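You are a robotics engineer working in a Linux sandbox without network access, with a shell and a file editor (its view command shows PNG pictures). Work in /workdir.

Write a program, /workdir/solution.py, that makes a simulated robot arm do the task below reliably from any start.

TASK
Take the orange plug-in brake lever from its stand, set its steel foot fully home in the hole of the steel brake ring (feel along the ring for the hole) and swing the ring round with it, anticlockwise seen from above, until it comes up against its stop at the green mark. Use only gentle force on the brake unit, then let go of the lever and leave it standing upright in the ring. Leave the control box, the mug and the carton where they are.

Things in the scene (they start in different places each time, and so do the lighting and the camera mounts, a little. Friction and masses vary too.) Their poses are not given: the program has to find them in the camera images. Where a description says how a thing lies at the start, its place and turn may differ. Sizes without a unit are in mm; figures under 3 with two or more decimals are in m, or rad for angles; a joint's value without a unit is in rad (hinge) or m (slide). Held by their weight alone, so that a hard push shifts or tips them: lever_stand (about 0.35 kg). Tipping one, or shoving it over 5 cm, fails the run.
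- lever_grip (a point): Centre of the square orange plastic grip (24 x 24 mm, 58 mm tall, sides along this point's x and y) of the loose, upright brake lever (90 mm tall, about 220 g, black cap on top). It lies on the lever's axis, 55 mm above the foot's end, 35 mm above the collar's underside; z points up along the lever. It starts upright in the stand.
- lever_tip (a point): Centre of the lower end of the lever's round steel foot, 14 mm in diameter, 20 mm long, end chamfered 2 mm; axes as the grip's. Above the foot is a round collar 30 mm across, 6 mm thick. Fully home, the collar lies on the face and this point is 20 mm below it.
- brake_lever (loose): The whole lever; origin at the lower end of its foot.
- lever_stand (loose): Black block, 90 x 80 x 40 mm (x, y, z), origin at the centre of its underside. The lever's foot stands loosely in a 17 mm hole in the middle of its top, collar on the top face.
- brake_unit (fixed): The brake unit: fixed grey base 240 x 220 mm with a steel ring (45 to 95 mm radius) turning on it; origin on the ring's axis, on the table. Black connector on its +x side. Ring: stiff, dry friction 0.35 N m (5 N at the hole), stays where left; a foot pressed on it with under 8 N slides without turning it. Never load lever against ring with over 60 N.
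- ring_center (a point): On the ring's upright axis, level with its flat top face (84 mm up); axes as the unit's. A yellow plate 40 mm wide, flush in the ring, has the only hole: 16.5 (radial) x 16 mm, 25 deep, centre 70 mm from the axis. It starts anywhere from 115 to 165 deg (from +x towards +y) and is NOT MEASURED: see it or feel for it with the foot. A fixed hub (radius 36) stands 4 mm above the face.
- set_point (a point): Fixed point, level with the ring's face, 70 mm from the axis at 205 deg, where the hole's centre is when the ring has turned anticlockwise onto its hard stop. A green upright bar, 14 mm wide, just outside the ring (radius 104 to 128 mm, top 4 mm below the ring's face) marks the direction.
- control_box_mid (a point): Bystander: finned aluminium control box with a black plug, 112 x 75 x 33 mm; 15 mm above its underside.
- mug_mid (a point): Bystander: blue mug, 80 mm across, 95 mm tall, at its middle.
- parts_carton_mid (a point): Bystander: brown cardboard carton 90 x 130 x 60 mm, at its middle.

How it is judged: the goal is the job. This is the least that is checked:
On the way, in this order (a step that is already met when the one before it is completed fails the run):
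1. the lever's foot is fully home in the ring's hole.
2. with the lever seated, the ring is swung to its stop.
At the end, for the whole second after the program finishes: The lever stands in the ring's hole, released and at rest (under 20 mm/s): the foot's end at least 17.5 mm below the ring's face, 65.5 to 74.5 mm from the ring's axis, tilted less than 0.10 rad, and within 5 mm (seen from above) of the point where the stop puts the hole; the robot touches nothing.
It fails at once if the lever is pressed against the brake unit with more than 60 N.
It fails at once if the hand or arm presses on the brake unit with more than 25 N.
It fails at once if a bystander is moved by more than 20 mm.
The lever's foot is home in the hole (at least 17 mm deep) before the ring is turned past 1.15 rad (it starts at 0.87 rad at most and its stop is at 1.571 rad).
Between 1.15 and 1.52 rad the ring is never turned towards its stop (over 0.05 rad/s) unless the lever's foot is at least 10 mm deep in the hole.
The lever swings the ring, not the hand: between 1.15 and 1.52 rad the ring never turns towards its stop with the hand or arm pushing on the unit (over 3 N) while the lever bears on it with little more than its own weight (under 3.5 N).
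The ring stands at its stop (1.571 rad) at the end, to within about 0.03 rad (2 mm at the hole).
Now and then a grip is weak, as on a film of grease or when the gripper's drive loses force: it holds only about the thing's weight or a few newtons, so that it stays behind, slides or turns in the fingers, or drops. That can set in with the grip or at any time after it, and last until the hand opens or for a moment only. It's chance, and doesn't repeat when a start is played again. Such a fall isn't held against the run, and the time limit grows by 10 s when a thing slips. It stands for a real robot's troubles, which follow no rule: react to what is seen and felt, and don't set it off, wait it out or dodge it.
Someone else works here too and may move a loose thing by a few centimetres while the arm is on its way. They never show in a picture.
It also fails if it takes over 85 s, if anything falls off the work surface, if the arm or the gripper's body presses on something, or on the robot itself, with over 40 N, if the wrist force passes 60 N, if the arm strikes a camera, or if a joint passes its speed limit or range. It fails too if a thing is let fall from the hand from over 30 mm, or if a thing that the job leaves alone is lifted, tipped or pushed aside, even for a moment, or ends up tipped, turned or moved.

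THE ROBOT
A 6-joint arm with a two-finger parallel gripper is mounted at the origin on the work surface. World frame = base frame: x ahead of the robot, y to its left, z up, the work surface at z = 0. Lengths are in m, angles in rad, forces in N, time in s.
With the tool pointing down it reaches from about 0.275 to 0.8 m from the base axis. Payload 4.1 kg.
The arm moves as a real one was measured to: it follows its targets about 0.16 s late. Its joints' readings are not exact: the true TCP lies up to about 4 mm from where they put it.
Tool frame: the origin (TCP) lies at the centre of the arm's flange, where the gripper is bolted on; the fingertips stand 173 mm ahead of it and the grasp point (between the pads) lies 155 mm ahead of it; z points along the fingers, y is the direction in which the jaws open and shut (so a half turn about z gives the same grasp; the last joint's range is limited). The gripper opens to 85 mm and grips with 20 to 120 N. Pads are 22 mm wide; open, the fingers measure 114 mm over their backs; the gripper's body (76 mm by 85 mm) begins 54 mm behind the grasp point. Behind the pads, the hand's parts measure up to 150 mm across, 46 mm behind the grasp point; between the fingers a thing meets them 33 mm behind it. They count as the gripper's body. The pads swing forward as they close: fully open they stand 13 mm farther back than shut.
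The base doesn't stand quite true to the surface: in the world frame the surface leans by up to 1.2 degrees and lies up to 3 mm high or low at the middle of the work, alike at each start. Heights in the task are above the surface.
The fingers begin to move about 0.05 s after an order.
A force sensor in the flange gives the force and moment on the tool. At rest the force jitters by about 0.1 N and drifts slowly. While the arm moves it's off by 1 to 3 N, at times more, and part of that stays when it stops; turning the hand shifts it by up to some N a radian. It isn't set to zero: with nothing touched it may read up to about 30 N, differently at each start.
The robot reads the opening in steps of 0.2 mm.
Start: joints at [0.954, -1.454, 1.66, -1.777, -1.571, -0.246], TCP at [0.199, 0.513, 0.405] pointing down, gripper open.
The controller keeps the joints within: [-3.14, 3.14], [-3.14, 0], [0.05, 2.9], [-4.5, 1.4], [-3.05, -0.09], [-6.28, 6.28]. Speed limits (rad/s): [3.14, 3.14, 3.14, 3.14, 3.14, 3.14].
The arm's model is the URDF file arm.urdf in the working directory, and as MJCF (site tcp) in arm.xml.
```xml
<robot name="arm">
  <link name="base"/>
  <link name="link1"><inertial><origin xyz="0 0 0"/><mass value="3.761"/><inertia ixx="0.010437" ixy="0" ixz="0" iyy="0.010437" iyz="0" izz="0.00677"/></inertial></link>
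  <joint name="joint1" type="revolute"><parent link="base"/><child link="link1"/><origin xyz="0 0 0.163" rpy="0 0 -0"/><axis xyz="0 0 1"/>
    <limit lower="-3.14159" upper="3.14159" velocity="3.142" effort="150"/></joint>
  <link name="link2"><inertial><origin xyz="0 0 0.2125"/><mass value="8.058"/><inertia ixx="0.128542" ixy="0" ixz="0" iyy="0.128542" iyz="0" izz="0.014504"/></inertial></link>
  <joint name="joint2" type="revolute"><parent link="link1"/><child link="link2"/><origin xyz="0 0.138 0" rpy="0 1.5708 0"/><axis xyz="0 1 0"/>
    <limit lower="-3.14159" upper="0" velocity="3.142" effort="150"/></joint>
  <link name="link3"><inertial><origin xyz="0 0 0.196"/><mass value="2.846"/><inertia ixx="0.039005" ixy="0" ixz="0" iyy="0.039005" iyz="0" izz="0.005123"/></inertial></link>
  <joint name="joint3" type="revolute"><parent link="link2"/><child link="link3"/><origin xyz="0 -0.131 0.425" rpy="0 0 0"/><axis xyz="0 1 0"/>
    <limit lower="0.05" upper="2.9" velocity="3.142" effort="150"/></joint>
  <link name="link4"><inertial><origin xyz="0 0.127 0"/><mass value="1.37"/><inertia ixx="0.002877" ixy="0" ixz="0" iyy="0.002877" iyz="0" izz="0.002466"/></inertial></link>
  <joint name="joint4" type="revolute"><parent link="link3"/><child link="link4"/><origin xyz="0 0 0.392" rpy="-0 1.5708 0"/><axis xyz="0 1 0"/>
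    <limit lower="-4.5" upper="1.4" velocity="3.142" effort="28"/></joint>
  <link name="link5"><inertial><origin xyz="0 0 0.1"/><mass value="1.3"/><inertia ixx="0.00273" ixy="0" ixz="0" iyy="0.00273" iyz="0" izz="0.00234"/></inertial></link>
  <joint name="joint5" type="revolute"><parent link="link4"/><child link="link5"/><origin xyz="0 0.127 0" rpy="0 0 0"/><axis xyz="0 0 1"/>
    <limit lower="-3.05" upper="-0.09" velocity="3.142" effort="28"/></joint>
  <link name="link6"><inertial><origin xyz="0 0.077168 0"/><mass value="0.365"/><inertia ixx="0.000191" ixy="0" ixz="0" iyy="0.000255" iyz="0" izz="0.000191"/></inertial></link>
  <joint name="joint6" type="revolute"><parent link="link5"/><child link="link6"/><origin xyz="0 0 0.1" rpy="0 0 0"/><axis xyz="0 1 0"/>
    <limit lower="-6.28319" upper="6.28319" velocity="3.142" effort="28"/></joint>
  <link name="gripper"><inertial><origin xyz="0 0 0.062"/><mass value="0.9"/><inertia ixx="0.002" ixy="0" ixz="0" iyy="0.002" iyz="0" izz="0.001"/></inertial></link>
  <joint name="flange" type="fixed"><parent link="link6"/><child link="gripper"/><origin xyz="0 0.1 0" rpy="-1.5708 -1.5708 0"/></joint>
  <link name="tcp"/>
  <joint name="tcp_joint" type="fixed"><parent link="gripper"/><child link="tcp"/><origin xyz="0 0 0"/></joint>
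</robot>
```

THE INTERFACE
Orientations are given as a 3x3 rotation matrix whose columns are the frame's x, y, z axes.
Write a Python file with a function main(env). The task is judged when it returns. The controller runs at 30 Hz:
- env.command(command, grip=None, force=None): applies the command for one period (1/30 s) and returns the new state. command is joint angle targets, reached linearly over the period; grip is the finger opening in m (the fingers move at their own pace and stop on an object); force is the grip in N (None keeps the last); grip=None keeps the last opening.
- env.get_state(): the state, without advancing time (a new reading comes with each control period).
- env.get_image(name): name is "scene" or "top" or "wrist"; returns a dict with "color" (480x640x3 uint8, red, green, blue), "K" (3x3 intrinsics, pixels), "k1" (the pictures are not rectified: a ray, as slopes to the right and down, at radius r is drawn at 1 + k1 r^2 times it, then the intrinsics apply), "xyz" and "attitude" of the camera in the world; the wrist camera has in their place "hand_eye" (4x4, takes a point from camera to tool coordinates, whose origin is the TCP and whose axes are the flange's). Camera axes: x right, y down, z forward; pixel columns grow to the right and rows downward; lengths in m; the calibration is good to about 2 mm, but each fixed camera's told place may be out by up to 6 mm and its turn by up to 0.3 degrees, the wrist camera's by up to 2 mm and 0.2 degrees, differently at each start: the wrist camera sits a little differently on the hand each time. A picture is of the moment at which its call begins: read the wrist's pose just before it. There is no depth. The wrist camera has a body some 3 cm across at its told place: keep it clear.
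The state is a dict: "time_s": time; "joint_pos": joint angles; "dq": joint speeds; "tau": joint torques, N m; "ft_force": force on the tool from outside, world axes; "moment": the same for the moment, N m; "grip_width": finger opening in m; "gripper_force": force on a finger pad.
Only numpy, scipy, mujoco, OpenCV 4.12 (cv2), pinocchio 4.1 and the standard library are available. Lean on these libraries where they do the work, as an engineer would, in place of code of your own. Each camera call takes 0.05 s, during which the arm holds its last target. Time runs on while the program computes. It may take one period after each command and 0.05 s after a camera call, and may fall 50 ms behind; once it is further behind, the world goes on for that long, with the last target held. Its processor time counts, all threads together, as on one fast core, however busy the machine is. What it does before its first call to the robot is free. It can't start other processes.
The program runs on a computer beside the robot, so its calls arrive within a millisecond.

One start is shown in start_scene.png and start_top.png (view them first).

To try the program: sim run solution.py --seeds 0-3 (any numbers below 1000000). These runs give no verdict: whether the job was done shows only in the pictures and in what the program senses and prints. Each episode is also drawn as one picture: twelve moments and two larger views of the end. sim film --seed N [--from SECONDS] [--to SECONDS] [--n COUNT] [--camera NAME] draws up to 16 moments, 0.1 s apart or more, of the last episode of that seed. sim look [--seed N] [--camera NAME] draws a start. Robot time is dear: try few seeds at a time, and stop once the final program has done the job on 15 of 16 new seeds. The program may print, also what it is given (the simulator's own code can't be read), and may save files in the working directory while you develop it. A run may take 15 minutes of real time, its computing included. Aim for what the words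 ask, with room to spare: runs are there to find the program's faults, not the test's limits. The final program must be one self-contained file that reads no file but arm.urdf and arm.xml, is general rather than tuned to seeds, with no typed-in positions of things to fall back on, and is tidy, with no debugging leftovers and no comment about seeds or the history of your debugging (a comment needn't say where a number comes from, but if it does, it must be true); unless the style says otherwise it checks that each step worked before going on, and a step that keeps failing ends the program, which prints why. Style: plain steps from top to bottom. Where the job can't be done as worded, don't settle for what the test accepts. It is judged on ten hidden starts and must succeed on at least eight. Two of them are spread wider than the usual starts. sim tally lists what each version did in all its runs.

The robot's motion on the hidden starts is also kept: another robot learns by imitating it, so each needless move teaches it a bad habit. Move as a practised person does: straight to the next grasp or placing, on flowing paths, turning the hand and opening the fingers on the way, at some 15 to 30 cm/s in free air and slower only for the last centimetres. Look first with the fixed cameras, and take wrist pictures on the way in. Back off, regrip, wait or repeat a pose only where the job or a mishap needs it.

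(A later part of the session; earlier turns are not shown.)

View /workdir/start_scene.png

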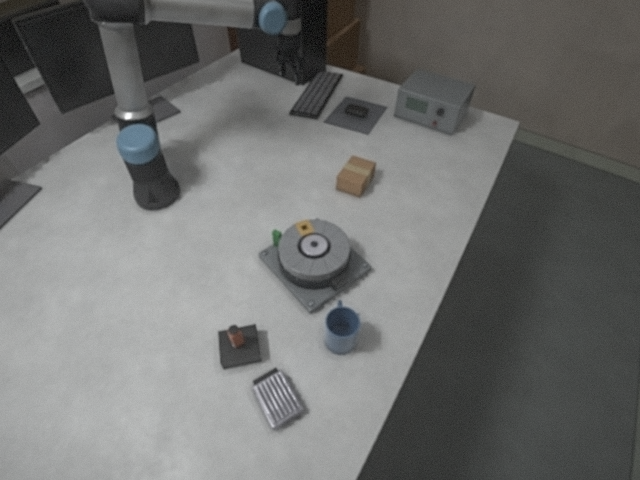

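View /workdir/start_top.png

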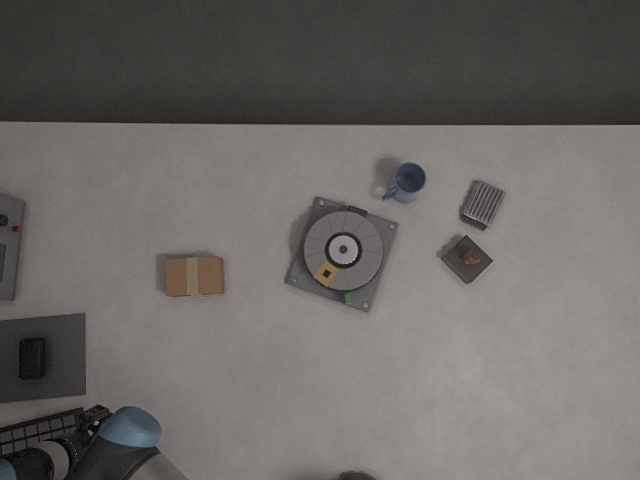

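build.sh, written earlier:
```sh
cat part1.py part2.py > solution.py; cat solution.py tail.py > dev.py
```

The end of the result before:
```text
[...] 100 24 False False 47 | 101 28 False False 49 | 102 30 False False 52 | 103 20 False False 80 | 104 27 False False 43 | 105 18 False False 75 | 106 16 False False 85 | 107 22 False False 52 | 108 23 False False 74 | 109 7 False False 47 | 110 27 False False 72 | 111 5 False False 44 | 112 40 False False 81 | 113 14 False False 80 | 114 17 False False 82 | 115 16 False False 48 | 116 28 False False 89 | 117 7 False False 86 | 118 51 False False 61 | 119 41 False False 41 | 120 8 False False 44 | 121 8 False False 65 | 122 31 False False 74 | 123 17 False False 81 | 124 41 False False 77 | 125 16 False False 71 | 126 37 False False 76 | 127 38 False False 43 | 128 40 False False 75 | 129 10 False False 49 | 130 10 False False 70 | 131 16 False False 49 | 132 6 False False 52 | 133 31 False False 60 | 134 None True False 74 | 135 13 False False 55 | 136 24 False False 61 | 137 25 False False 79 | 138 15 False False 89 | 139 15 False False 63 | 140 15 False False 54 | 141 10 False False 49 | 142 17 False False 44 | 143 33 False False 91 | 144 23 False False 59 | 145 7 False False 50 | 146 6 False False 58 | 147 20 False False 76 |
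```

```bash
cd /workdir; sh build.sh; cat -n solution.py | sed -n 1,400p
```

```bash
cd /workdir; cat -n solution.py | sed -n '400,$p'; awk 'length>120{print FILENAME": "FNR}' solution.py
```

```text
     1	"""Plug the brake lever into the brake ring and swing the ring to its stop."""
     2	import itertools
     3	
     4	import cv2
     5	import mujoco
     6	import numpy as np
     7	from scipy.ndimage import map_coordinates
     8	from scipy.spatial.transform import Rotation
     9	
    10	cv2.setNumThreads(1)
    11	
    12	# Robot
    13	DT = 1 / 30
    14	CAMERA_TIME = 0.05
    15	LAG = 0.15              # the arm trails its target by this long
    16	GRASP_POINT = 0.155     # ahead of the flange
    17	SPEED = 0.28
    18	RAMP = 0.55             # time taken to get up to speed
    19	TURN_ARM = 0.2          # metres of travel that a radian of turning counts as
    20	OPEN, SHUT = 0.058, 0.0
    21	GRIP_FORCE, HARD_GRIP_FORCE = 60, 110
    22	BUMP = 12               # a force that nothing but a collision gives in free air
    23	GIVE = 0.0004           # m/s per N with which the hand yields in contact
    24	ALL, ACROSS, VERTICAL = np.array([(1, 1, 1, 1, 1), (1, 1, 0, 1, 1), (0, 0, 1, 0, 0)])   # axes of a pose
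    25	
    26	# Lever, in a frame at the centre of its grip with z towards the cap
    27	TIP = np.array([0, 0, -0.055])
    28	FOOT_LENGTH = 0.020
    29	HOLD_ABOVE = 0.008      # holding it above the middle keeps the cap clear of the palm
    30	GRIP_IN_STAND = 0.075
    31	HOVER = 0.07            # over the grasp, the fingertips clear the cap
    32	LYING_TILT = 0.61       # a fallen lever is taken with the hand leaning this much over its cap
    33	SLIP = 3.5              # pixels by which the held lever must shift to count as slipped
    34	
    35	# Brake unit
    36	FACE_HEIGHT = 0.084
    37	HOLE_RADIUS = 0.070
    38	MARK_RADIUS = 0.116
    39	RING_RADIUS = 0.095
    40	CARRY_CLEARANCE = 0.038
    41	SAFE_HEIGHT = 0.135     # of the grasp point, for the fingertips to clear everything
    42	LOOK_HEIGHT = 0.2
    43	SEARCH_PATH = ((0.005, 0), (-0.005, 0), (-0.005, 0.003), (0.005, 0.003), (0.005, -0.003), (-0.005, -0.003),
    44	               (-0.011, 0), (0.011, 0))        # along the ring and outwards, from where the foot came down
    45	
    46	ATTEMPTS = 6
    47	
    48	UP = np.array([0, 0, 1.0])
    49	
    50	
    51	class Mishap(Exception):
    52	    """A step did not work; the lever can be let go and taken again."""
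    53	
    54	
    55	class Failure(Exception):
    56	    """The job cannot be finished."""
    57	
    58	
    59	# ---------------------------------------------------------------- geometry
    60	
    61	def frame(position=(0, 0, 0), turn=(0, 0, 0)):
    62	    T = np.eye(4)
    63	    T[:3, :3] = cv2.Rodrigues(np.array(turn, float))[0]
    64	    T[:3, 3] = position
    65	    return T
    66	
    67	
    68	def apply(T, points):
    69	    return points @ T[:3, :3].T + T[:3, 3]
    70	
    71	
    72	def heading(vector):
    73	    return np.arctan2(vector[1], vector[0])
    74	
    75	
    76	def radial(angle):
    77	    return np.array([np.cos(angle), np.sin(angle), 0])
    78	
    79	
    80	def nearest(angle, to, period=2 * np.pi):
    81	    return angle + period * np.round((to - angle) / period)
    82	
    83	
    84	def hand_frame(pose):
    85	    """Frame at the grasp point for pose = (x, y, z, yaw, pitch); at pitch 0 it points down."""
    86	    T = frame(pose[:3])
    87	    T[:3, :3] = Rotation.from_euler("ZXY", [pose[3], np.pi, pose[4]]).as_matrix()
    88	    return T
    89	
    90	
    91	def box(x, y, z):
    92	    return np.array(list(itertools.product(x, y, z)), float)
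    93	
    94	
    95	def cylinder(radius, z0, z1):
    96	    return np.array([radius * radial(a) + z * UP for a in np.arange(20) * np.pi / 10 for z in (z0, z1)])
    97	
    98	
    99	# ---------------------------------------------------------------- vision
   100	
   101	# Colours: hue range, least saturation, and the mix of R, G, B in which the edges show best.
   102	# None stands for the hue that parts orange from yellow, which depends on the light.
   103	ORANGE = ((2, None), 0.2, (1, -1, 0))
   104	YELLOW = ((None, 62), 0.19, (0.5, 0.5, -1))
   105	GREEN = ((100, 160), 0.18, (-0.5, 1, -0.5))
   106	
   107	CAP = cylinder(0.0115, 0.029, 0.0345)
   108	COLLAR = cylinder(0.015, -0.035, -0.029)
   109	FOOT = cylinder(0.007, -0.055, -0.035)
   110	
   111	# Shapes to fit: corners, radius of the rounding round them, and the parts on their ends.
   112	GRIP = (box((-0.010, 0.010), (-0.010, 0.010), (-0.027, 0.027)), 0.002, (CAP, COLLAR))
   113	PLATE = (box((-0.025, 0.025), (-0.020, 0.020), (0,)), 0, ())
   114	MARK = (box((-0.012, 0.012), (-0.007, 0.007), (0,)), 0, ())
   115	HOLE_AND_INNER_SIDE = box((-0.04, 0.011), (-0.011, 0.011), (0,))    # give the plate false edges
   116	
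   117	COARSE, FINE = (12, 8, 5, 3, 2), (1.5, 1, 0.7, 0.7, 0.7)
   118	
   119	
   120	def outside_hull(corners, points):
   121	    """Signed distance of 2-D points from the corners' convex hull, and its gradient by the corners."""
   122	    first = cv2.convexHull(corners.astype(np.float32), returnPoints=False)[:, 0]
   123	    second = np.roll(first, -1)
   124	    flat, rows = corners @ [1, 1j], np.arange(len(points))
   125	    edges = flat[second] - flat[first]
   126	    along = ((points @ [1, 1j])[:, None] - flat[first]) / edges
   127	    share = np.clip(along.real, 0, 1)
   128	    offsets = (along - share) * edges
   129	    edge = np.abs(offsets).argmin(1)
   130	    offset, share = offsets[rows, edge], share[rows, edge]
   131	    sign = np.where(along.imag.min(1) < 0, 1, -1)
   132	    inwards = -sign * offset / (np.abs(offset) + 1e-12)
   133	    gradient = np.zeros((len(points), len(corners)), complex)
   134	    gradient[rows, first[edge]] = (1 - share) * inwards
   135	    gradient[rows, second[edge]] = share * inwards
   136	    return sign * np.abs(offset), gradient.view(float)
   137	
   138	
   139	class View:
   140	    """One picture, with the pose of its camera."""
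   141	
   142	    def __init__(self, image, camera, white, parting_hue=29.0, hand=None):
   143	        self.rgb, self.K, self.k1 = image["color"], image["K"], image["k1"]
   144	        self.camera, self.parting_hue, self.hand = camera, parting_hue, hand
   145	        self.from_world = np.linalg.inv(camera)
   146	        self.gain = (128 / white).astype(np.float32)
   147	        self.focal = self.K[0, 0]
   148	
   149	    def project(self, points):
   150	        """World points in the rectified picture, in pixels from its centre."""
   151	        c = apply(self.from_world, points)
   152	        return self.focal * c[:, :2] / np.maximum(c[:, 2:], 0.01)
   153	
   154	    def pixels(self, points):
   155	        flat = self.project(points)
   156	        return flat * (1 + self.k1 * (flat ** 2).sum(1, keepdims=True) / self.focal ** 2) + self.K[:2, 2]
   157	
   158	    def scale(self, point):
   159	        """Pixels per metre at a world point."""
   160	        return self.focal / max(apply(self.from_world, point)[2], 0.01)
   161	
   162	    def sees(self, point, margin):
   163	        return np.all(np.abs(self.project(point[None])[0]) + margin * self.scale(point) < (320, 240))
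   164	
   165	    def at_height(self, flat, height):
   166	        ray = self.camera[:3, :3] @ np.append(flat, self.focal)
   167	        return self.camera[:3, 3] + ray * (height - self.camera[2, 3]) / ray[2]
   168	
   169	    def blobs(self, colour, near=None, radius=None):
   170	        """Patches of a colour as (area, centre, outline, hue), rectified: the largest few, or the nearest to a point."""
   171	        hues, saturation, mix = colour
   172	        hue0, hue1 = (hue or self.parting_hue for hue in hues)
   173	        low, high = np.array([0, 0]), np.array([640, 480])
   174	        if near is not None:
   175	            middle, half = self.pixels(near[None])[0], radius * self.scale(near)
   176	            low, high = (np.clip(middle + s * half, 0, high).astype(int) for s in (-1, 1))
   177	            if np.any(high - low < 12):
   178	                return []
   179	        rgb = cv2.GaussianBlur(self.rgb[low[1]:high[1], low[0]:high[0]] * self.gain, (0, 0), 0.8)
   180	        hsv = cv2.cvtColor(rgb, cv2.COLOR_RGB2HSV)
   181	        strength = rgb @ np.float32(mix)
   182	        mask = (cv2.inRange(hsv, (hue0, saturation, 25), (hue1, 1, 999)) > 0) & (strength > 6)
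   183	        _, labels, stats, centres = cv2.connectedComponentsWithStats(mask.astype(np.uint8))
   184	        areas = stats[:, cv2.CC_STAT_AREA]
   185	        least = 12 if near is None else max(12, (0.01 * self.scale(near)) ** 2)
   186	        chosen = [label for label in 1 + np.argsort(-areas[1:])[:12] if areas[label] >= least]
   187	        if near is not None:
   188	            chosen = sorted(chosen, key=lambda label: np.linalg.norm(centres[label] + low - middle))[:1]
   189	        found = []
   190	        for label in chosen:
   191	            patch = labels == label
   192	            patch &= strength > 0.45 * np.median(strength[patch])       # leaves out dim reflections
   193	            contours = cv2.findContours(patch.astype(np.uint8), cv2.RETR_EXTERNAL, cv2.CHAIN_APPROX_NONE)[0]
   194	            outline = self._sharpen(max(contours, key=len)[:, 0].astype(float), strength) + low
   195	            flat = self.focal * cv2.undistortPoints(outline[:, None], self.K, np.array([self.k1, 0, 0, 0]))[:, 0]
   196	            found.append((patch.sum(), (flat.min(0) + flat.max(0)) / 2, flat, np.median(hsv[patch, 0])))
   197	        return found
   198	
   199	    @staticmethod
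   200	    def _sharpen(contour, strength):
   201	        """Thin out a contour and move each point across it to where the colour falls off fastest."""
   202	        normal = (np.roll(contour, -2, 0) - np.roll(contour, 2, 0)) @ [[0, 1], [-1, 0]]
   203	        normal /= np.linalg.norm(normal, axis=1, keepdims=True) + 1e-9
   204	        every = 1 + len(contour) // 130
   205	        contour, normal = contour[::every], normal[::every]
   206	        steps = np.arange(-4, 4.1, 0.5)
   207	        across = contour[:, None] + steps[:, None] * normal[:, None]
   208	        profile = map_coordinates(strength, [across[..., 1], across[..., 0]], order=1, mode="nearest")
   209	        fall = np.maximum(-np.diff(profile, axis=1), 0) ** 3 + 1e-9
   210	        return contour + normal * (fall @ (steps[1:] - 0.25) / fall.sum(1))[:, None]
   211	
   212	    def clear_of(self, outline, solids):
   213	        """The part of an outline that does not border on any of the solids."""
   214	        for corners in solids:
   215	            outline = outline[outside_hull(self.project(corners), outline)[0] > 3]
   216	        return outline
   217	
   218	    def _gaps(self, corners, pose, outline):
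   219	        """How far outline points lie outside a solid's silhouette, and the Jacobian by its pose."""
   220	        to_camera = self.from_world @ pose
   221	        c = apply(to_camera, corners)
   222	        flat = c[:, :2] / c[:, 2:]
   223	        motion = np.zeros((len(corners), 3, 6))
   224	        motion[:, :, :3] = np.eye(3)
   225	        motion[:, [1, 2, 0], [5, 3, 4]], motion[:, [2, 0, 1], [4, 5, 3]] = corners, -corners
   226	        motion = to_camera[:3, :3] @ motion
   227	        motion = (motion[:, :2] - flat[:, :, None] * motion[:, 2:]) * self.focal / c[:, 2:, None]
   228	        gaps, gradient = outside_hull(self.focal * flat, outline)
   229	        return gaps, gradient @ motion.reshape(-1, 6)
   230	
   231	    def fit(self, shape, outline, guess, spread, tolerances=COARSE + FINE):
   232	        """Pose at which a shape's silhouette lies on an outline, and the share of it that does.
   233	
   234	        spread: how far the guess may be out along and about its own axes (0 holds one fixed).
   235	        One robust Gauss-Newton step is made for each of the tolerances, which are in pixels.
   236	        """
   237	        if len(outline) < 12:
   238	            return guess, 0.0
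   239	        corners, rounding, ends = shape
   240	        camera_z = apply(np.linalg.inv(guess), self.camera[:3, 3])[2]
   241	        in_front = [end for end in ends if camera_z / end[:, 2].mean() > 1]
   242	        pose, x = guess, np.zeros(6)
   243	        for tolerance in tolerances:
   244	            gaps, J = self._gaps(corners, pose, outline)
   245	            gaps -= rounding * self.scale(pose[:3, 3])
   246	            for end in in_front:
   247	                end_gaps, end_J = self._gaps(end, pose, outline)
   248	                hidden = -end_gaps > gaps
   249	                gaps[hidden], J[hidden] = -end_gaps[hidden], -end_J[hidden]
   250	            J *= spread
   251	            weighted = J.T / (1 + (gaps / tolerance) ** 2)
   252	            step = -np.linalg.solve(weighted @ J + np.eye(6), weighted @ gaps + x)
   253	            x += step
   254	            pose = pose @ frame(*np.split(step * spread, 2))
   255	        return pose, np.mean(np.abs(gaps) < max(1.2, 0.0006 * self.scale(pose[:3, 3])))
   256	
   257	
   258	def patches(view, colour, height, least, most):
   259	    """(place, outline, hue) of the patches within reach whose area at a height is in a range, in mm2."""
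   260	    found = []
   261	    for area, centre, outline, hue in view.blobs(colour):
   262	        place = view.at_height(centre, height)
   263	        if least < area / view.scale(place) ** 2 * 1e6 < most and 0.25 < np.hypot(*place[:2]) < 0.85:
   264	            found.append((place, outline, hue))
   265	    return found
   266	
   267	
   268	def lever_patch(view, height):
   269	    """The largest of the reddest orange patches (the carton is yellower), or None."""
   270	    found = patches(view, ORANGE, height, 150, 3500)
   271	    return next((p for p in found if p[2] < min(26, min(q[2] for q in found) + 5)), None)
   272	
   273	
   274	def spot_lever(view):
   275	    """The pose of the lever in its stand, roughly, from a fixed camera, or None."""
   276	    patch = lever_patch(view, GRIP_IN_STAND)
   277	    if patch is None:
   278	        return None
   279	    near_side, outline, _ = patch
   280	    axis = near_side + 0.01 * radial(heading(near_side - view.camera[:3, 3]))
   281	    return fit_upright(view, outline, frame(axis), (0.003, 0.003, 0))[0]
   282	
   283	
   284	def spot_ring(view):
   285	    """From above: the hole's pose (x outwards), the swing to the stop and the plate's hue, or None."""
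   286	    def triangle(hole, mark):
   287	        """The hole's direction from the ring's axis, and the angle from there to the mark."""
   288	        side = np.linalg.norm((mark - hole)[:2])
   289	        cosine = (HOLE_RADIUS ** 2 + MARK_RADIUS ** 2 - side ** 2) / (2 * HOLE_RADIUS * MARK_RADIUS)
   290	        swing = np.arccos(np.clip(cosine, -1, 1))
   291	        return heading(mark - hole) - heading(MARK_RADIUS * radial(swing) - HOLE_RADIUS * radial(0)), swing
   292	
   293	    best, most, in_plane = None, 0.5, (0.01, 0.01, 0, 0, 0, 0.05)
   294	    for (hole, plate_outline, hue), (mark, mark_outline, _) in itertools.product(
   295	            patches(view, YELLOW, FACE_HEIGHT, 900, 2800), patches(view, GREEN, FACE_HEIGHT - 0.004, 100, 2500)):
   296	        if 0.05 < np.linalg.norm(hole - mark) < 0.16:
   297	            angle, swing = triangle(hole, mark)
   298	            plate, agreement = view.fit(PLATE, plate_outline, frame(hole, angle * UP), in_plane)
   299	            bar, _ = view.fit(MARK, mark_outline, frame(mark, (angle + swing) * UP), in_plane)
   300	            if agreement > most:
   301	                angle, swing = triangle(plate[:3, 3], bar[:3, 3])
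   302	                best, most = (frame(plate[:3, 3], angle * UP), swing, float(hue)), agreement
   303	    return best
   304	
   305	
   306	def fit_upright(view, outline, guess, place_spread):
   307	    """Fit the standing lever, whichever way it is turned."""
   308	    spread = (*place_spread, 0, 0, 0.5)
   309	    trials = [view.fit(GRIP, outline[::2], guess @ frame(turn=turn * UP), spread, COARSE)
   310	              for turn in (0, np.pi / 6, -np.pi / 6)]
   311	    return view.fit(GRIP, outline, max(trials, key=lambda t: t[1])[0], spread, FINE)
   312	
   313	
   314	def see_standing_lever(view, guess):
   315	    """The pose of the upright lever within some centimetres of the guess, or None."""
   316	    for _, centre, outline, _ in view.blobs(ORANGE, guess[:3, 3], 0.09):
   317	        start = guess.copy()
   318	        start[:3, 3] = view.at_height(centre, guess[2, 3])
   319	        if view.sees(start[:3, 3], 0.025):
   320	            pose, agreement = fit_upright(view, outline, start, (0.01, 0.01, 0.005))
   321	            if agreement > 0.55:
   322	                return pose
   323	    return None
   324	
   325	
   326	def see_fallen_lever(view, guess):
   327	    """The pose of the lying lever close to the guess, or None."""
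   328	    for _, _, outline, _ in view.blobs(ORANGE, guess[:3, 3], 0.06):
   329	        pose, agreement = view.fit(GRIP, outline, guess, (0.004, 0.004, 0.004, 0.03, 0, 0))
   330	        if agreement > 0.55:
   331	            return pose
   332	    return None
   333	
   334	
   335	def make_out_lever(view):
   336	    """The pose of the lever, standing or lying at any height, from a near view, or None."""
   337	    def foot_contrast(pose):
   338	        """How strongly something shows against its background where the foot should be."""
   339	        sideways = np.cross(pose[:3, 2], pose[:3, 3] - view.camera[:3, 3])
   340	        sideways /= np.linalg.norm(sideways)
   341	        axis = apply(pose, np.outer(np.linspace(-0.052, -0.039, 12), UP))
   342	        points = axis + np.linspace(-0.01, 0.01, 15)[:, None, None] * sideways
   343	        u, v = view.pixels(points.reshape(-1, 3)).T
   344	        grey = map_coordinates(view.rgb[..., 1], [v, u], float, order=1, mode="nearest")
   345	        return np.abs(np.diff(np.median(grey.reshape(15, 12), axis=1))).sum()
   346	
   347	    patch = lever_patch(view, FACE_HEIGHT / 2)
   348	    if patch is None:
   349	        return None
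   350	    outline, fits = patch[1], []
   351	    for height in (0.02, GRIP_IN_STAND, FACE_HEIGHT + 0.03):
   352	        points = np.array([view.at_height(p, height) for p in outline])
   353	        middle = points.mean(0)
   354	        along = heading(np.linalg.svd(points - middle, full_matrices=False)[2][0])
   355	        lying = frame(middle, along * UP) @ frame(turn=(0, np.pi / 2, 0))
   356	        fits.append(view.fit(GRIP, outline, lying, (0.02, 0.01, 0.01, 0.2, 0.05, 0.1)))
   357	        if height >= GRIP_IN_STAND:
   358	            fits.append(fit_upright(view, outline, frame(middle), (0.01, 0.01, 0.01)))
   359	    pose, agreement = max(fits, key=lambda fit: fit[1])
   360	    if agreement < 0.5:
   361	        return None
   362	    if is_lying(pose):
   363	        pose = max(pose, pose @ frame(turn=(np.pi, 0, 0)), key=foot_contrast)
   364	        if abs(pose[2, 2]) < 0.2:           # on a level surface it rests on the collar and the far end of the grip
   365	            pose = frame(pose[:3, 3], heading(pose[:3, 2]) * UP) @ frame(turn=(0, np.pi / 2 + 0.05, 0))
   366	    return pose
   367	
   368	
   369	def is_lying(lever):
   370	    return lever[2, 2] < 0.8
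   371	
   372	
   373	def cross_bearings(sightings):
   374	    """The point that best fits (camera, point) sightings, each far surer across its ray than along it."""
   375	    A, b = np.zeros((3, 3)), np.zeros(3)
   376	    for camera, point in sightings:
   377	        ray = point - camera
   378	        weight = (np.eye(3) - 0.995 * np.outer(ray, ray) / (ray @ ray)) / (ray @ ray)
   379	        A, b = A + weight, b + weight @ point
   380	    return np.linalg.solve(A, b)
   381	
   382	
   383	def fingers(view):
   384	    """Solids for the two fingers, shut on the lever."""
   385	    return [apply(view.hand, box((-0.011, 0.011), (s * 0.012, s * 0.03), (-0.04, 0.018))) for s in (-1, 1)]
   386	
   387	
   388	def see_held_lever(view, held, just_gripped=False):
   389	    """The lever's pose in the hand, or None. It is taken to be where it was unless the picture says otherwise."""
   390	    guess = view.hand @ held
   391	    for _, _, outline, _ in view.blobs(ORANGE, guess[:3, 3], 0.04):
   392	        outline = view.clear_of(outline, fingers(view)[:1])
   393	        if just_gripped:
   394	            pose, agreement = view.fit(GRIP, outline, guess, (0.0003, 0.003, 0.0003, 0, 0, 0))
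   395	            return np.linalg.inv(view.hand) @ pose if agreement > 0.45 else None
   396	        unmoved = view.fit(GRIP, outline, guess, np.zeros(6), FINE[:1])[1]
   397	        best, most = (held, unmoved + 0.15) if unmoved > 0.35 else (None, 0.45)
   398	        for slide, turn in ((0, 0), (0.012, 0), (0.026, 0), (0.04, 0), (0, 0.25), (0, -0.25)):
   399	            if most > 0.7:
   400	                break
```

```text
   400	                break
   401	            loose = held[2, 3] + slide > 0.04           # held by its very top it can also lean sideways
   402	            spread = (0.002, 0.003 * loose, 0.008, 0.1 * loose, 0.1, 0)
   403	            pose, agreement = view.fit(GRIP, outline, guess @ frame(-slide * UP, (0, turn, 0)), spread)
   404	            if agreement > most:
   405	                best, most = np.linalg.inv(view.hand) @ pose, agreement
   406	        return best
   407	    return None
   408	
   409	
   410	def see_hole(view, guess, held):
   411	    """The hole's pose from the yellow plate round it, or None if too little of that shows."""
   412	    if view.sees(guess[:3, 3], 0.025):
   413	        for _, _, outline, _ in view.blobs(YELLOW, guess[:3, 3], 0.055):
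   414	            lever = apply(view.hand @ held, np.vstack([COLLAR, CAP, FOOT]))
   415	            visible = view.clear_of(outline, fingers(view) + [lever])
   416	            spread = (0.01, 0.01, 0.003, 0, 0, 0.1)
   417	            pose, _ = view.fit(PLATE, visible, guess, spread)
   418	            visible = view.clear_of(visible, [apply(pose, HOLE_AND_INNER_SIDE)])
   419	            pose, agreement = view.fit(PLATE, visible, pose, spread, FINE)
   420	            if agreement > 0.75 and len(visible) > 30 and np.linalg.norm((pose - guess)[:3, 3]) < 0.03:
   421	                return pose
   422	    return None
   423	
   424	
   425	# ---------------------------------------------------------------- robot
   426	
   427	class Arm:
   428	    """Moves the hand by smooth strokes that may overlap, and reads its senses."""
   429	
   430	    def __init__(self, env):
   431	        self.model = mujoco.MjModel.from_xml_path("arm.xml")
   432	        self.data = mujoco.MjData(self.model)
   433	        self.env = env
   434	        self.state = env.get_state()
   435	        self.joints = np.array(self.state["joint_pos"])
   436	        hand = self.hand()
   437	        self.base = np.array([*hand[:3, 3], heading(hand[:3, 0]), 0])
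   438	        self.strokes, self.clock = [], 0.0
   439	        self.opening, self.grip_force, self.gripping = None, GRIP_FORCE, False
   440	        self.readings, self.tool_bias, self.zero = [], np.zeros(3), np.zeros(3)
   441	        image = env.get_image("wrist")
   442	        self.hand_eye = frame(-GRASP_POINT * UP) @ image["hand_eye"]
   443	        self.white = np.median(image["color"][:320:8, ::8].reshape(-1, 3), 0)
   444	        self.last_image, self.parting_hue = image, 29.0
   445	
   446	    def hand(self, joints=None):
   447	        """The grasp point's frame, by default where it is now."""
   448	        self.data.qpos[:] = self.state["joint_pos"] if joints is None else joints
   449	        mujoco.mj_kinematics(self.model, self.data)
   450	        T = frame(self.data.site_xpos[0])
   451	        T[:3, :3] = self.data.site_xmat[0].reshape(3, 3)
   452	        return T @ frame(GRASP_POINT * UP)
   453	
   454	    def solve(self, pose):
   455	        wanted, joints, J = hand_frame(pose), self.joints.copy(), np.zeros((6, 6))
   456	        for _ in range(20):
   457	            T = self.hand(joints)
   458	            turn = Rotation.from_matrix(wanted[:3, :3] @ T[:3, :3].T).as_rotvec()
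   459	            error = np.append(wanted[:3, 3] - T[:3, 3], turn)
   460	            if np.abs(error).max() < 1e-5:
   461	                low, high = self.model.jnt_range.T
   462	                if np.all((low + 0.03 < joints) & (joints < high - 0.03)):
   463	                    return joints
   464	                break
   465	            mujoco.mj_comPos(self.model, self.data)
   466	            mujoco.mj_jac(self.model, self.data, J[:3], J[3:], T[:3, 3].copy(), self.model.nbody - 1)
   467	            joints += np.clip(np.linalg.solve(J, error), -0.4, 0.4)
   468	        raise Failure("the hand cannot reach the place")
   469	
   470	    # Motion
   471	
   472	    def goal(self):
   473	        """The pose at which the strokes under way will end."""
   474	        return self.base + sum(change for *_, change in self.strokes)
   475	
   476	    def target(self):
   477	        def ramp_up(t, ramp):
   478	            u = np.clip(t, 0, ramp)
   479	            return (u - ramp / np.pi * np.sin(np.pi * u / ramp)) / 2 + max(t - ramp, 0)
   480	
   481	        pose = self.base.copy()
   482	        for start, end, ramp, change in self.strokes:
   483	            covered = ramp_up(self.clock - start, ramp) - ramp_up(self.clock - end + ramp, ramp)
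   484	            pose += change * covered / (end - start - ramp)
   485	        return pose
   486	
   487	    def move(self, goal, axes=ALL, speed=SPEED, until=0.0):
   488	        """Start a stroke that takes some axes to the goal, lasting at least until a time; returns its end."""
   489	        change = (goal - self.goal()) * axes
   490	        length = max(np.linalg.norm(change[:3]), TURN_ARM * np.linalg.norm(change[3:]))
   491	        ramp = np.clip(RAMP * np.sqrt(length / speed / RAMP), 0.15, RAMP)
   492	        end = max(self.clock + max(length / speed, ramp) + ramp, until)
   493	        self.strokes.append((self.clock, end, ramp, change))
   494	        return end
   495	
   496	    def halt(self, relax=False):
   497	        """Drop the strokes under way; relax also gives up the way that the arm still trails by."""
   498	        self.base, self.strokes = self.target(), []
   499	        if relax:
   500	            self.base[:3] = self.hand()[:3, 3]
   501	
   502	    def step(self, ahead=0.0):
   503	        self.clock += DT + ahead
   504	        self.joints = self.solve(self.target())
   505	        self.state = self.env.command(self.joints, grip=self.opening, force=self.grip_force)
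   506	        if self.gripping and not self.grips_firmly():
   507	            self.grip_force = HARD_GRIP_FORCE
   508	        self.readings.append((self.hand()[:3, :3], np.array(self.state["ft_force"])))
   509	        self.base = self.base + sum(s[3] for s in self.strokes if s[1] <= self.clock)
   510	        self.strokes = [s for s in self.strokes if s[1] > self.clock]
   511	
   512	    def run(self, until, guarded=False):
   513	        """Carry on until a time. If guarded, stop at a collision; returns whether the way was free."""
   514	        while self.clock < until:
   515	            self.step()
   516	            if guarded and np.linalg.norm(self.force()) > BUMP:
   517	                self.halt(relax=True)
   518	                return False
   519	        return True
   520	
   521	    def rise(self, height):
   522	        """Go straight up to a height, unless already above it; returns as the hand slows down."""
   523	        if self.goal()[2] < height:
   524	            self.run(self.move(height * VERTICAL, VERTICAL) - 0.25)
   525	
   526	    # Senses
   527	
   528	    def learn_force_bias(self):
   529	        """From the free motion so far, find the part of the sensor's offset that turns with the hand."""
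   530	        turns, forces = (np.array(part) for part in zip(*self.readings))
   531	        A = (turns - turns.mean(0)).reshape(-1, 3)
   532	        self.tool_bias = np.linalg.solve(A.T @ A + 0.2 * np.eye(3), A.T @ (forces - forces.mean(0)).ravel())
   533	
   534	    def force(self, count=2):
   535	        return np.mean([f - R @ self.tool_bias for R, f in self.readings[-count:]], 0) - self.zero
   536	
   537	    def tare(self):
   538	        self.zero = self.zero + self.force(6)
   539	
   540	    def wrist_view(self):
   541	        """The wrist camera as it is placed now, with its last picture."""
   542	        hand = self.hand()
   543	        return View(self.last_image, hand @ self.hand_eye, self.white, self.parting_hue, hand)
   544	
   545	    def look(self):
   546	        """A wrist picture on the move: the pause for it is made up half before and half after."""
   547	        self.step(ahead=CAMERA_TIME / 2)
   548	        self.last_image = self.env.get_image("wrist")
   549	        self.clock += CAMERA_TIME / 2
   550	        return self.wrist_view()
   551	
   552	    def fixed_view(self, name):
   553	        image = self.env.get_image(name)
   554	        camera = frame(image["xyz"])
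   555	        camera[:3, :3] = image["attitude"]
   556	        return View(image, camera, np.median(image["color"][200:440:6, 100:400:6].reshape(-1, 3), 0))
   557	
   558	    def holds_something(self):
   559	        return self.state["grip_width"] > 0.018
   560	
   561	    def grips_firmly(self):
   562	        return self.state["gripper_force"] > 0.7 * self.grip_force and abs(self.state["grip_width"] - 0.024) < 0.003
   563	
   564	
   565	class Ring:
   566	    """What is known of the ring: the hole's place and direction from the axis, and that of the stop."""
   567	
   568	    def __init__(self, hole, swing):
   569	        self.hole = hole[:3, 3].copy()
   570	        self.angle = heading(hole[:3, 0]) % (2 * np.pi)
   571	        self.stop = self.angle + swing
   572	        self.seen_near = False
   573	
   574	    def hole_frame(self):
   575	        return frame(self.hole, self.angle * UP)
   576	
   577	    def centre(self):
   578	        return self.hole - HOLE_RADIUS * radial(self.angle)
   579	
   580	    def correct(self, hole):
   581	        turn = nearest(heading(hole[:3, 0]), self.angle) - self.angle
   582	        self.hole, self.angle, self.stop = hole[:3, 3].copy(), self.angle + turn, self.stop + turn
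   583	        self.seen_near = True
   584	
   585	    def turn_to(self, tip):
   586	        """Note that the ring has turned so that its hole is at the lever's tip."""
   587	        centre = self.centre()
   588	        self.angle = nearest(heading(tip - centre), self.angle)
   589	        self.hole = centre + HOLE_RADIUS * radial(self.angle)
   590	
   591	    def lever_home(self):
   592	        """The pose of the lever standing home in the hole."""
   593	        return frame(self.hole - TIP - FOOT_LENGTH * UP, self.angle * UP)
   594	
   595	    def depth(self, lever):
   596	        return self.hole[2] - apply(lever, TIP)[2]
   597	
   598	    def holds(self, lever):
   599	        """Whether the lever stands home in the ring."""
   600	        radius = np.linalg.norm((apply(lever, TIP) - self.centre())[:2])
   601	        return (not is_lying(lever) and abs(radius - HOLE_RADIUS) < 0.008
   602	                and 0.013 < self.depth(lever) < 0.032)
   603	
   604	
   605	# ---------------------------------------------------------------- steps
   606	
   607	def look_round(arm):
   608	    """Find the ring and the lever with the fixed cameras."""
   609	    for _ in range(3):
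   610	        top = arm.fixed_view("top")
   611	        unit, lever = spot_ring(top), spot_lever(top)
   612	        if lever is None:
   613	            lever = spot_lever(arm.fixed_view("scene"))
   614	        if unit is not None and lever is not None:
   615	            hole, swing_angle, plate_hue = unit
   616	            arm.parting_hue = plate_hue - 7
   617	            return lever, Ring(hole, swing_angle)
   618	    raise Failure("the fixed cameras do not show " + ("the lever" if lever is None else "the ring's plate and mark"))
   619	
   620	
   621	def grasp_pose(lever, yaw, tilt, along):
   622	    """The hand's pose for taking the lever at a point along it, turned as near to a yaw as it allows."""
   623	    point = apply(lever, along * UP)
   624	    if not is_lying(lever):
   625	        return np.array([*point, nearest(heading(lever[:3, 0]), yaw, np.pi / 2), 0])
   626	    pose = np.array([*point, nearest(heading(-lever[:3, 2]), yaw), tilt])
   627	    pose[:3] -= (0.008 + 0.008 * tilt) * hand_frame(pose)[:3, 2]        # the fingertips clear what it lies on
   628	    return pose
   629	
   630	
   631	def reach_for(arm, lever, yaw, tilt=0.0, along=HOLD_ABOVE):
   632	    """Bring the open hand round the lever, following it with the wrist camera; returns its pose."""
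   633	    def off_by(tolerance):
   634	        off = grasp - arm.goal()
   635	        return np.linalg.norm(off[:2]) > tolerance or np.abs(off[3:]).max() > 15 * tolerance
   636	
   637	    if is_lying(lever):
   638	        see, speed, arm.opening = see_fallen_lever, 0.025, 0.038
   639	    else:
   640	        see, speed, arm.opening = see_standing_lever, 0.14, OPEN
   641	    grasp = grasp_pose(lever, yaw, tilt, along)
   642	    hover = max(grasp[2] + HOVER, SAFE_HEIGHT)
   643	    if off_by(0.012):
   644	        arm.rise(hover)
   645	    over = arm.move(grasp, ACROSS)          # the times at which the hand is over the lever, and down
   646	    down = None
   647	    if arm.goal()[2] > hover:
   648	        arm.move(hover * VERTICAL, VERTICAL, until=over + 0.3)
   649	    sightings, last_seen, deadline = [], -np.inf, over + 12
   650	
   651	    while down is None or arm.clock < down + LAG:
   652	        if not arm.run(min(arm.clock + 0.2, down + LAG - DT if down else np.inf), guarded=down is not None):
   653	            arm.rise(hover)
   654	            raise Mishap("the hand bumped into something")
   655	        if arm.clock > deadline or (down is None and arm.clock > max(over, last_seen) + 1):
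   656	            raise Mishap("the lever is not to be seen where it was")
   657	        if arm.clock < over and not arm.wrist_view().sees(lever[:3, 3], 0.03):
   658	            continue
   659	        view = arm.look()
   660	        seen = see(view, lever)
   661	        if seen is not None:
   662	            if arm.clock < over + 0.1 or np.linalg.norm((seen - lever)[:2, 3]) > 0.005:
   663	                sightings = []              # taken at speed, or the lever has been moved
   664	            sightings.append((view.camera[:3, 3], seen[:3, 3].copy()))
   665	            lever, last_seen = seen, arm.clock
   666	            lever[:3, 3] = cross_bearings(sightings)
   667	            grasp = grasp_pose(lever, grasp[3], tilt, along)
   668	            if off_by(0.007):
   669	                if down:
   670	                    arm.halt()
   671	                    arm.rise(hover)
   672	                over, down = arm.move(grasp, ACROSS, until=over), None
   673	            elif down is None:
   674	                arm.move(grasp, ACROSS, until=over)
   675	            elif down - arm.clock > 0.25:
   676	                arm.move(grasp, until=down)
   677	            elif off_by(0.0035):
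   678	                down = arm.move(grasp)
   679	        if down is None and over - arm.clock < 0.4 and arm.clock - last_seen < 0.5:
   680	            if not arm.tool_bias.any():
   681	                arm.learn_force_bias()
   682	            arm.tare()
   683	            down = arm.move(grasp, VERTICAL, speed=speed, until=over + 0.2)
   684	    return lever
   685	
   686	
   687	def close_on(arm, lever):
   688	    """Shut the fingers on the lever; returns its pose in the hand."""
   689	    arm.tare()
   690	    arm.opening = SHUT
   691	    deadline = arm.clock + 0.7
< truncated lines 293-340 >
...739	            arm.tare()
   740	            lower(arm, held, rest[2] + FOOT_LENGTH, until=FOOT_LENGTH)
   741	            raise Mishap("the grip was weak as the lever was lifted")
   742	
   743	
   744	def look_at_hole(arm, held, ring):
   745	    """One picture for both the held lever and the hole; returns the lever's pose in the hand."""
   746	    view = arm.look()
   747	    held, slipped = follow_held(arm, view, held)
   748	    if slipped:
   749	        print(f"{arm.state['time_s']:.1f} s: the lever has shifted in the fingers")
   750	    hole = see_hole(view, ring.hole_frame(), held)
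   751	    if hole is not None:
   752	        ring.correct(hole)
   753	    return held
   754	
   755	
   756	def carry(arm, held, ring, yaw):
   757	    """Take the lever over the hole, watching both; returns the lever's pose in the hand."""
   758	    def over_hole():
   759	        return upright_at(held, ring.hole + CARRY_CLEARANCE * UP, yaw)
   760	
   761	    over = arm.move(over_hole(), ACROSS)
   762	    arm.tare()
   763	    deadline = over + 6
   764	    while arm.clock < over + (-0.2 if ring.seen_near else 0.4):
   765	        between_looks = 0.25 if arm.grips_firmly() else 0.1
   766	        free = arm.run(arm.clock + np.clip(over - 0.2 - arm.clock, 0.1, between_looks), guarded=True)
   767	        held = look_at_hole(arm, held, ring)
   768	        if arm.clock > deadline:
   769	            raise Failure("the way to the hole is blocked")
   770	        if not free:
   771	            arm.rise(max(over_hole()[2], arm.goal()[2] + 0.01))
   772	            arm.tare()
   773	        if over_hole()[2] > arm.goal()[2] + 0.006:
   774	            arm.move(over_hole(), VERTICAL)
   775	        far = np.linalg.norm((over_hole() - arm.goal()) * ACROSS) > 0.02
   776	        end = arm.move(over_hole(), ACROSS, until=over)
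   777	        over = end if far else over
   778	    return held
   779	
   780	
   781	def deadband(force, width):
   782	    return force - np.clip(force, -width, width)
   783	
   784	
   785	def lower(arm, held, face, until, speed=0.0):
   786	    """Lower the foot to a depth below a face, giving way sideways. Returns the speed left, 0 at a touch."""
   787	    near = False
   788	    while arm.holds_something():
   789	        depth = face - apply(hand_frame(arm.target()) @ held, TIP)[2]
   790	        if not near and depth > -0.006:
   791	            near = True
   792	            if speed:
   793	                arm.tare()
   794	        force = arm.force()
   795	        if force[2] > (4.5 if near else 8):
   796	            break
   797	        if depth > until:
   798	            return speed
   799	        fast = 0.12 if arm.grip_force == GRIP_FORCE else 0.02       # after a weak grip the tip may hang lower
   800	        speed = min(speed + 0.02, np.interp(depth, (-0.035, -0.004, 0.014, 0.018), (fast, 0.02, 0.02, 0.008)))
   801	        arm.base[2] -= speed * DT
   802	        arm.base[:2] += near * GIVE * DT * deadband(force[:2], 1.5)
   803	        arm.step()
   804	    arm.halt(relax=True)
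   805	    return 0.0
   806	
   807	
   808	def feel_for_hole(arm, ring, slide):
   809	    """Press the foot on lightly and let it find its way, if asked by sliding it to and fro along the ring.
   810	
   811	    Returns whether it sank in.
   812	    """
   813	    outward, onward = radial(ring.angle), radial(ring.angle + np.pi / 2)
   814	    stations = [along * onward + out * outward for along, out in SEARCH_PATH] if slide else []
   815	    offset, heights = np.zeros(3), [arm.hand()[2, 3]]
   816	    deadline = arm.clock + 14
   817	    while arm.clock < deadline and arm.holds_something():
   818	        force = arm.force()
   819	        sinking = len(heights) < 15 or heights[-10] - heights[-1] > 0.00015
   820	        if sinking or np.linalg.norm(force[:2]) > 4:
   821	            arm.base[:2] += GIVE * DT * deadband(force[:2], 1.0)
   822	        if not sinking:
   823	            if not stations:
   824	                break
   825	            way = stations[0] - offset
   826	            stride = way * min(1, 0.007 * DT / np.linalg.norm(way))
   827	            offset += stride
   828	            arm.base[:3] += stride
   829	            if np.allclose(offset, stations[0]):
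   830	                stations.pop(0)
   831	        arm.base[2] += GIVE * DT * (force[2] - 6)
   832	        arm.step()
   833	        heights.append(arm.hand()[2, 3])
   834	        if heights[0] - heights[-1] > 0.003:
   835	            return True
   836	    return False
   837	
   838	
   839	def seat(arm, held, ring):
   840	    """Set the foot home in the hole; returns the lever's pose in the hand."""
   841	    arm.tare()
   842	    speed = lower(arm, held, ring.hole[2], until=-0.027)
   843	    held = look_at_hole(arm, held, ring)
   844	    arm.move(upright_at(held, ring.hole, arm.goal()[3]), ACROSS)
   845	    for _ in range(4):
   846	        lower(arm, held, ring.hole[2], FOOT_LENGTH + 0.004, speed)
   847	        view, speed = arm.look(), 0.0
   848	        held, slipped = follow_held(arm, view, held)
   849	        depth = ring.depth(view.hand @ held)
   850	        if depth < FOOT_LENGTH - 0.002:
   851	            print(f"{arm.state['time_s']:.1f} s: the foot stops {1000 * depth:.0f} mm deep: feeling for the way in")
   852	            if feel_for_hole(arm, ring, slide=depth < 0.006):
   853	                continue
   854	            if ring.depth(arm.hand() @ held) < FOOT_LENGTH - 0.004:
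   855	                break
   856	        if slipped or not arm.grips_firmly():
   857	            raise Mishap("the lever is home, but the grip on it is weak")
   858	        return held
   859	    raise Mishap("the foot does not go home with this grip")
   860	
   861	
   862	def swing(arm, held, ring):
   863	    """Push the ring round until the stop is felt, turning the hand with it."""
   864	    ring.hole[:2] = apply(hand_frame(arm.target()) @ held, TIP)[:2]
   865	    centre = apply(hand_frame(arm.target()) @ held, TIP) - HOLE_RADIUS * radial(ring.angle)
   866	    angle, rate, radius, sunk = ring.angle, 0.0, HOLE_RADIUS, 0.0
   867	    yaw_offset = arm.target()[3] - angle
   868	    drag, next_look = [5.0], arm.clock + 0.5
   869	    try:
   870	        while True:
   871	            force = arm.force()
   872	            resistance = -force @ radial(angle + np.pi / 2)
   873	            if angle > ring.stop - 0.08 and resistance > np.clip(np.median(drag) + 5, 10, 15):
   874	                return
   875	            if np.linalg.norm(force) > 22:
   876	                raise Mishap("the ring jams short of the mark")
   877	            if angle > ring.stop + 0.18:
   878	                raise Mishap("no stop was felt at the mark")
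   879	            if not arm.grips_firmly():
   880	                raise Mishap("the grip gave way during the swing")
   881	            if rate > 0.2:
   882	                drag.append(resistance)
   883	            looking = arm.clock > next_look and angle < ring.stop - 0.15
   884	            period = DT + CAMERA_TIME * looking
   885	            rate = min(rate + 2 * period, 0.8, np.sqrt(0.11 ** 2 + 2.4 * max(ring.stop - 0.005 - angle, 0)))
   886	            angle += rate * period
   887	            radius += GIVE * period * deadband(force @ radial(angle), 2.0)
   888	            sunk = np.clip(sunk + GIVE * period * (3 - force[2]), -0.004, 0.003)     # the collar stays on the face
   889	            arm.base[:4] = upright_at(held, centre + radius * radial(angle) - sunk * UP, angle + yaw_offset)[:4]
   890	            if not looking:
   891	                arm.step()
   892	            elif follow_held(arm, arm.look(), held)[1]:
   893	                raise Mishap("the lever slipped during the swing")
   894	            else:
   895	                next_look = arm.clock + 0.5
   896	    finally:
   897	        arm.halt(relax=True)
   898	        ring.turn_to(apply(arm.hand() @ held, TIP))
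   899	
   900	
   901	def let_go(arm):
   902	    arm.run(arm.clock + 0.1)
   903	    arm.opening, arm.grip_force, arm.gripping = OPEN, GRIP_FORCE, False
   904	    deadline = arm.clock + 0.8
   905	    while arm.state["grip_width"] < OPEN - 0.012:
   906	        if arm.clock > deadline:
   907	            raise Failure("the fingers do not open")
   908	        arm.step()
   909	
   910	
   911	def withdraw_and_check(arm, ring):
   912	    """Raise the open hand, and see on the way that the lever stays home in the ring at the mark."""
   913	    end = arm.move(arm.goal() + 0.09 * VERTICAL, VERTICAL, speed=0.2)
   914	    lever = None
   915	    for moment in (end - 0.5, end - 0.25, end, end + LAG):
   916	        arm.run(moment)
   917	        if lever is None:
   918	            lever = see_standing_lever(arm.look(), ring.lever_home())
   919	    if lever is None or not ring.holds(lever):
   920	        raise Mishap("the lever is not seen standing home in the ring")
   921	    ring.turn_to(apply(lever, TIP))
   922	    if ring.angle < ring.stop - 0.08:
   923	        raise Mishap("the ring is short of the mark")
   924	    print(f"done: the lever stands {1000 * ring.depth(lever):.0f} mm deep, {ring.angle - ring.stop:+.2f} rad from the mark")
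   925	
   926	
   927	# ---------------------------------------------------------------- after a mishap
   928	
   929	def find_again(arm, lever, ring):
   930	    """Find the lever: standing where it was or in the ring, or else wherever it has got to."""
   931	    view = arm.look()
   932	    for guess in (ring.lever_home(), lever):
   933	        seen = None if is_lying(guess) else see_standing_lever(view, guess)
   934	        if seen is not None and (guess is lever or ring.holds(seen)):
   935	            return seen
   936	
   937	    arm.rise(LOOK_HEIGHT)
   938	    arm.run(arm.move(arm.goal() * (1, 1, 1, 1, 0), ACROSS) + 0.4)
   939	    for camera in ("wrist", "scene", "top"):
   940	        patch = lever_patch(arm.look() if camera == "wrist" else arm.fixed_view(camera), FACE_HEIGHT / 2)
   941	        if patch is not None:
   942	            arm.run(arm.move(np.array([*patch[0][:2], LOOK_HEIGHT, arm.goal()[3], 0])) + 2 * LAG)
   943	            seen = make_out_lever(arm.look())
   944	            if seen is not None:
   945	                return seen
   946	    raise Failure("the lever cannot be found")
   947	
   948	
   949	def clearance(pose, ring, stand):
   950	    """Roughly, the room between the hand at a pose and the ring and the stand, taken as upright cylinders."""
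   951	    fingertips = box((-0.011, 0.011), (-0.03, 0.03), (0.018,))
   952	    knuckles = box((-0.018, 0.018), (-0.062, 0.062), (-0.046,))
   953	    body = box((-0.038, 0.038), (-0.042, 0, 0.042), (-0.054,))
   954	    points = apply(hand_frame(pose), np.vstack([fingertips, knuckles, body]))
   955	    return min(np.maximum(np.linalg.norm((points - centre)[:, :2], axis=1) - radius, points[:, 2] - top).min()
   956	               for centre, radius, top in ((ring.centre(), RING_RADIUS, ring.hole[2]), (stand, 0.055, 0.04)))
   957	
   958	
   959	def take_fallen(arm, lever, ring, tilt, along):
   960	    """Pick the lying lever up clear of the ring; returns its pose in the hand."""
   961	    held = close_on(arm, reach_for(arm, lever, arm.goal()[3], tilt, along))
   962	    arm.rise(ring.hole[2] + CARRY_CLEARANCE + np.linalg.norm(apply(held, TIP)))
   963	    return follow_held(arm, arm.look(), held)[0]
   964	
   965	
   966	def lay_on_ring(arm, held, ring):
   967	    """Lay the lever, held level, on the ring's face beyond the mark; returns its pose."""
   968	    angle = ring.stop + 0.6
   969	    pose = np.array([0, 0, 0, angle - 3 * np.pi / 2, 0])
   970	    pose[:3] = ring.centre() + HOLE_RADIUS * radial(angle) + 0.025 * UP - (hand_frame(pose) @ held)[:3, 3]
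   971	    arm.run(arm.move(pose, ACROSS) - 0.2)
   972	    arm.run(arm.move(pose, VERTICAL, speed=0.1) + LAG)
   973	    arm.tare()
   974	    end = arm.move(pose - 0.02 * VERTICAL, VERTICAL, speed=0.012)
   975	    while arm.clock < end and arm.force()[2] < 3:
   976	        arm.step()
   977	    arm.halt(relax=True)
   978	    held, _ = follow_held(arm, arm.look(), held)
   979	    let_go(arm)
   980	    return arm.hand() @ held
   981	
   982	
   983	def stand_in_ring(arm, lever, ring, stand, untried):
   984	    """Take the fallen lever with a leaning hand, turn it upright and leave it home in the hole.
   985	
   986	    Where there is no room to lean, it is first moved onto the ring with the hand upright,
   987	    held at the roomiest of the untried points along it.
   988	    """
   989	    def room(tilt, along):
   990	        return clearance(grasp_pose(lever, 0, tilt, along), ring, stand)
   991	
   992	    if lever[2, 3] < FACE_HEIGHT and room(LYING_TILT, HOLD_ABOVE) < 0.012:
   993	        along = max(untried, key=lambda a: min(room(0, a), 0.01), default=None)
   994	        if along is None or room(0, along) < -0.02:
   995	            raise Failure("the lever has fallen where the hand cannot get at it")
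   996	        untried.remove(along)
   997	        lever = lay_on_ring(arm, take_fallen(arm, lever, ring, 0, along), ring)
   998	    held = take_fallen(arm, lever, ring, LYING_TILT, HOLD_ABOVE)
   999	    seat(arm, carry(arm, held, ring, heading(ring.hole) - np.pi / 2), ring)
  1000	    let_go(arm)
  1001	    return ring.lever_home()
  1002	
  1003	
  1004	# ---------------------------------------------------------------- the job
  1005	
  1006	def do_job(arm):
  1007	    lever, ring = look_round(arm)
  1008	    stand, untried = lever[:3, 3], [0.0, -0.016, 0.02]
  1009	    for _ in range(ATTEMPTS):
  1010	        try:
  1011	            if is_lying(lever):
  1012	                lever = stand_in_ring(arm, lever, ring, stand, untried)
  1013	            in_ring = ring.holds(lever)
  1014	            lever = reach_for(arm, lever, ring.angle - np.pi if in_ring else heading(lever[:3, 3]))
  1015	            held = close_on(arm, lever)
  1016	            if in_ring:
  1017	                ring.turn_to(apply(lever, TIP))
  1018	            else:
  1019	                stand = lever[:3, 3]
  1020	                lift_out(arm, held, ring)
  1021	                held = carry(arm, held, ring, ring.angle - np.pi)       # the pads face along the swing
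  1022	                held = seat(arm, held, ring)
  1023	            swing(arm, held, ring)
  1024	            let_go(arm)
  1025	            withdraw_and_check(arm, ring)
  1026	            return
  1027	        except Mishap as mishap:
  1028	            print(f"{arm.state['time_s']:.1f} s: {mishap}")
  1029	            let_go(arm)
  1030	            lever = find_again(arm, lever, ring)
  1031	    raise Failure("too many mishaps")
  1032	
  1033	
  1034	def main(env):
  1035	    try:
  1036	        do_job(Arm(env))
  1037	    except Failure as failure:
  1038	        print(f"giving up: {failure}")
solution.py: 170
solution.py: 924
```

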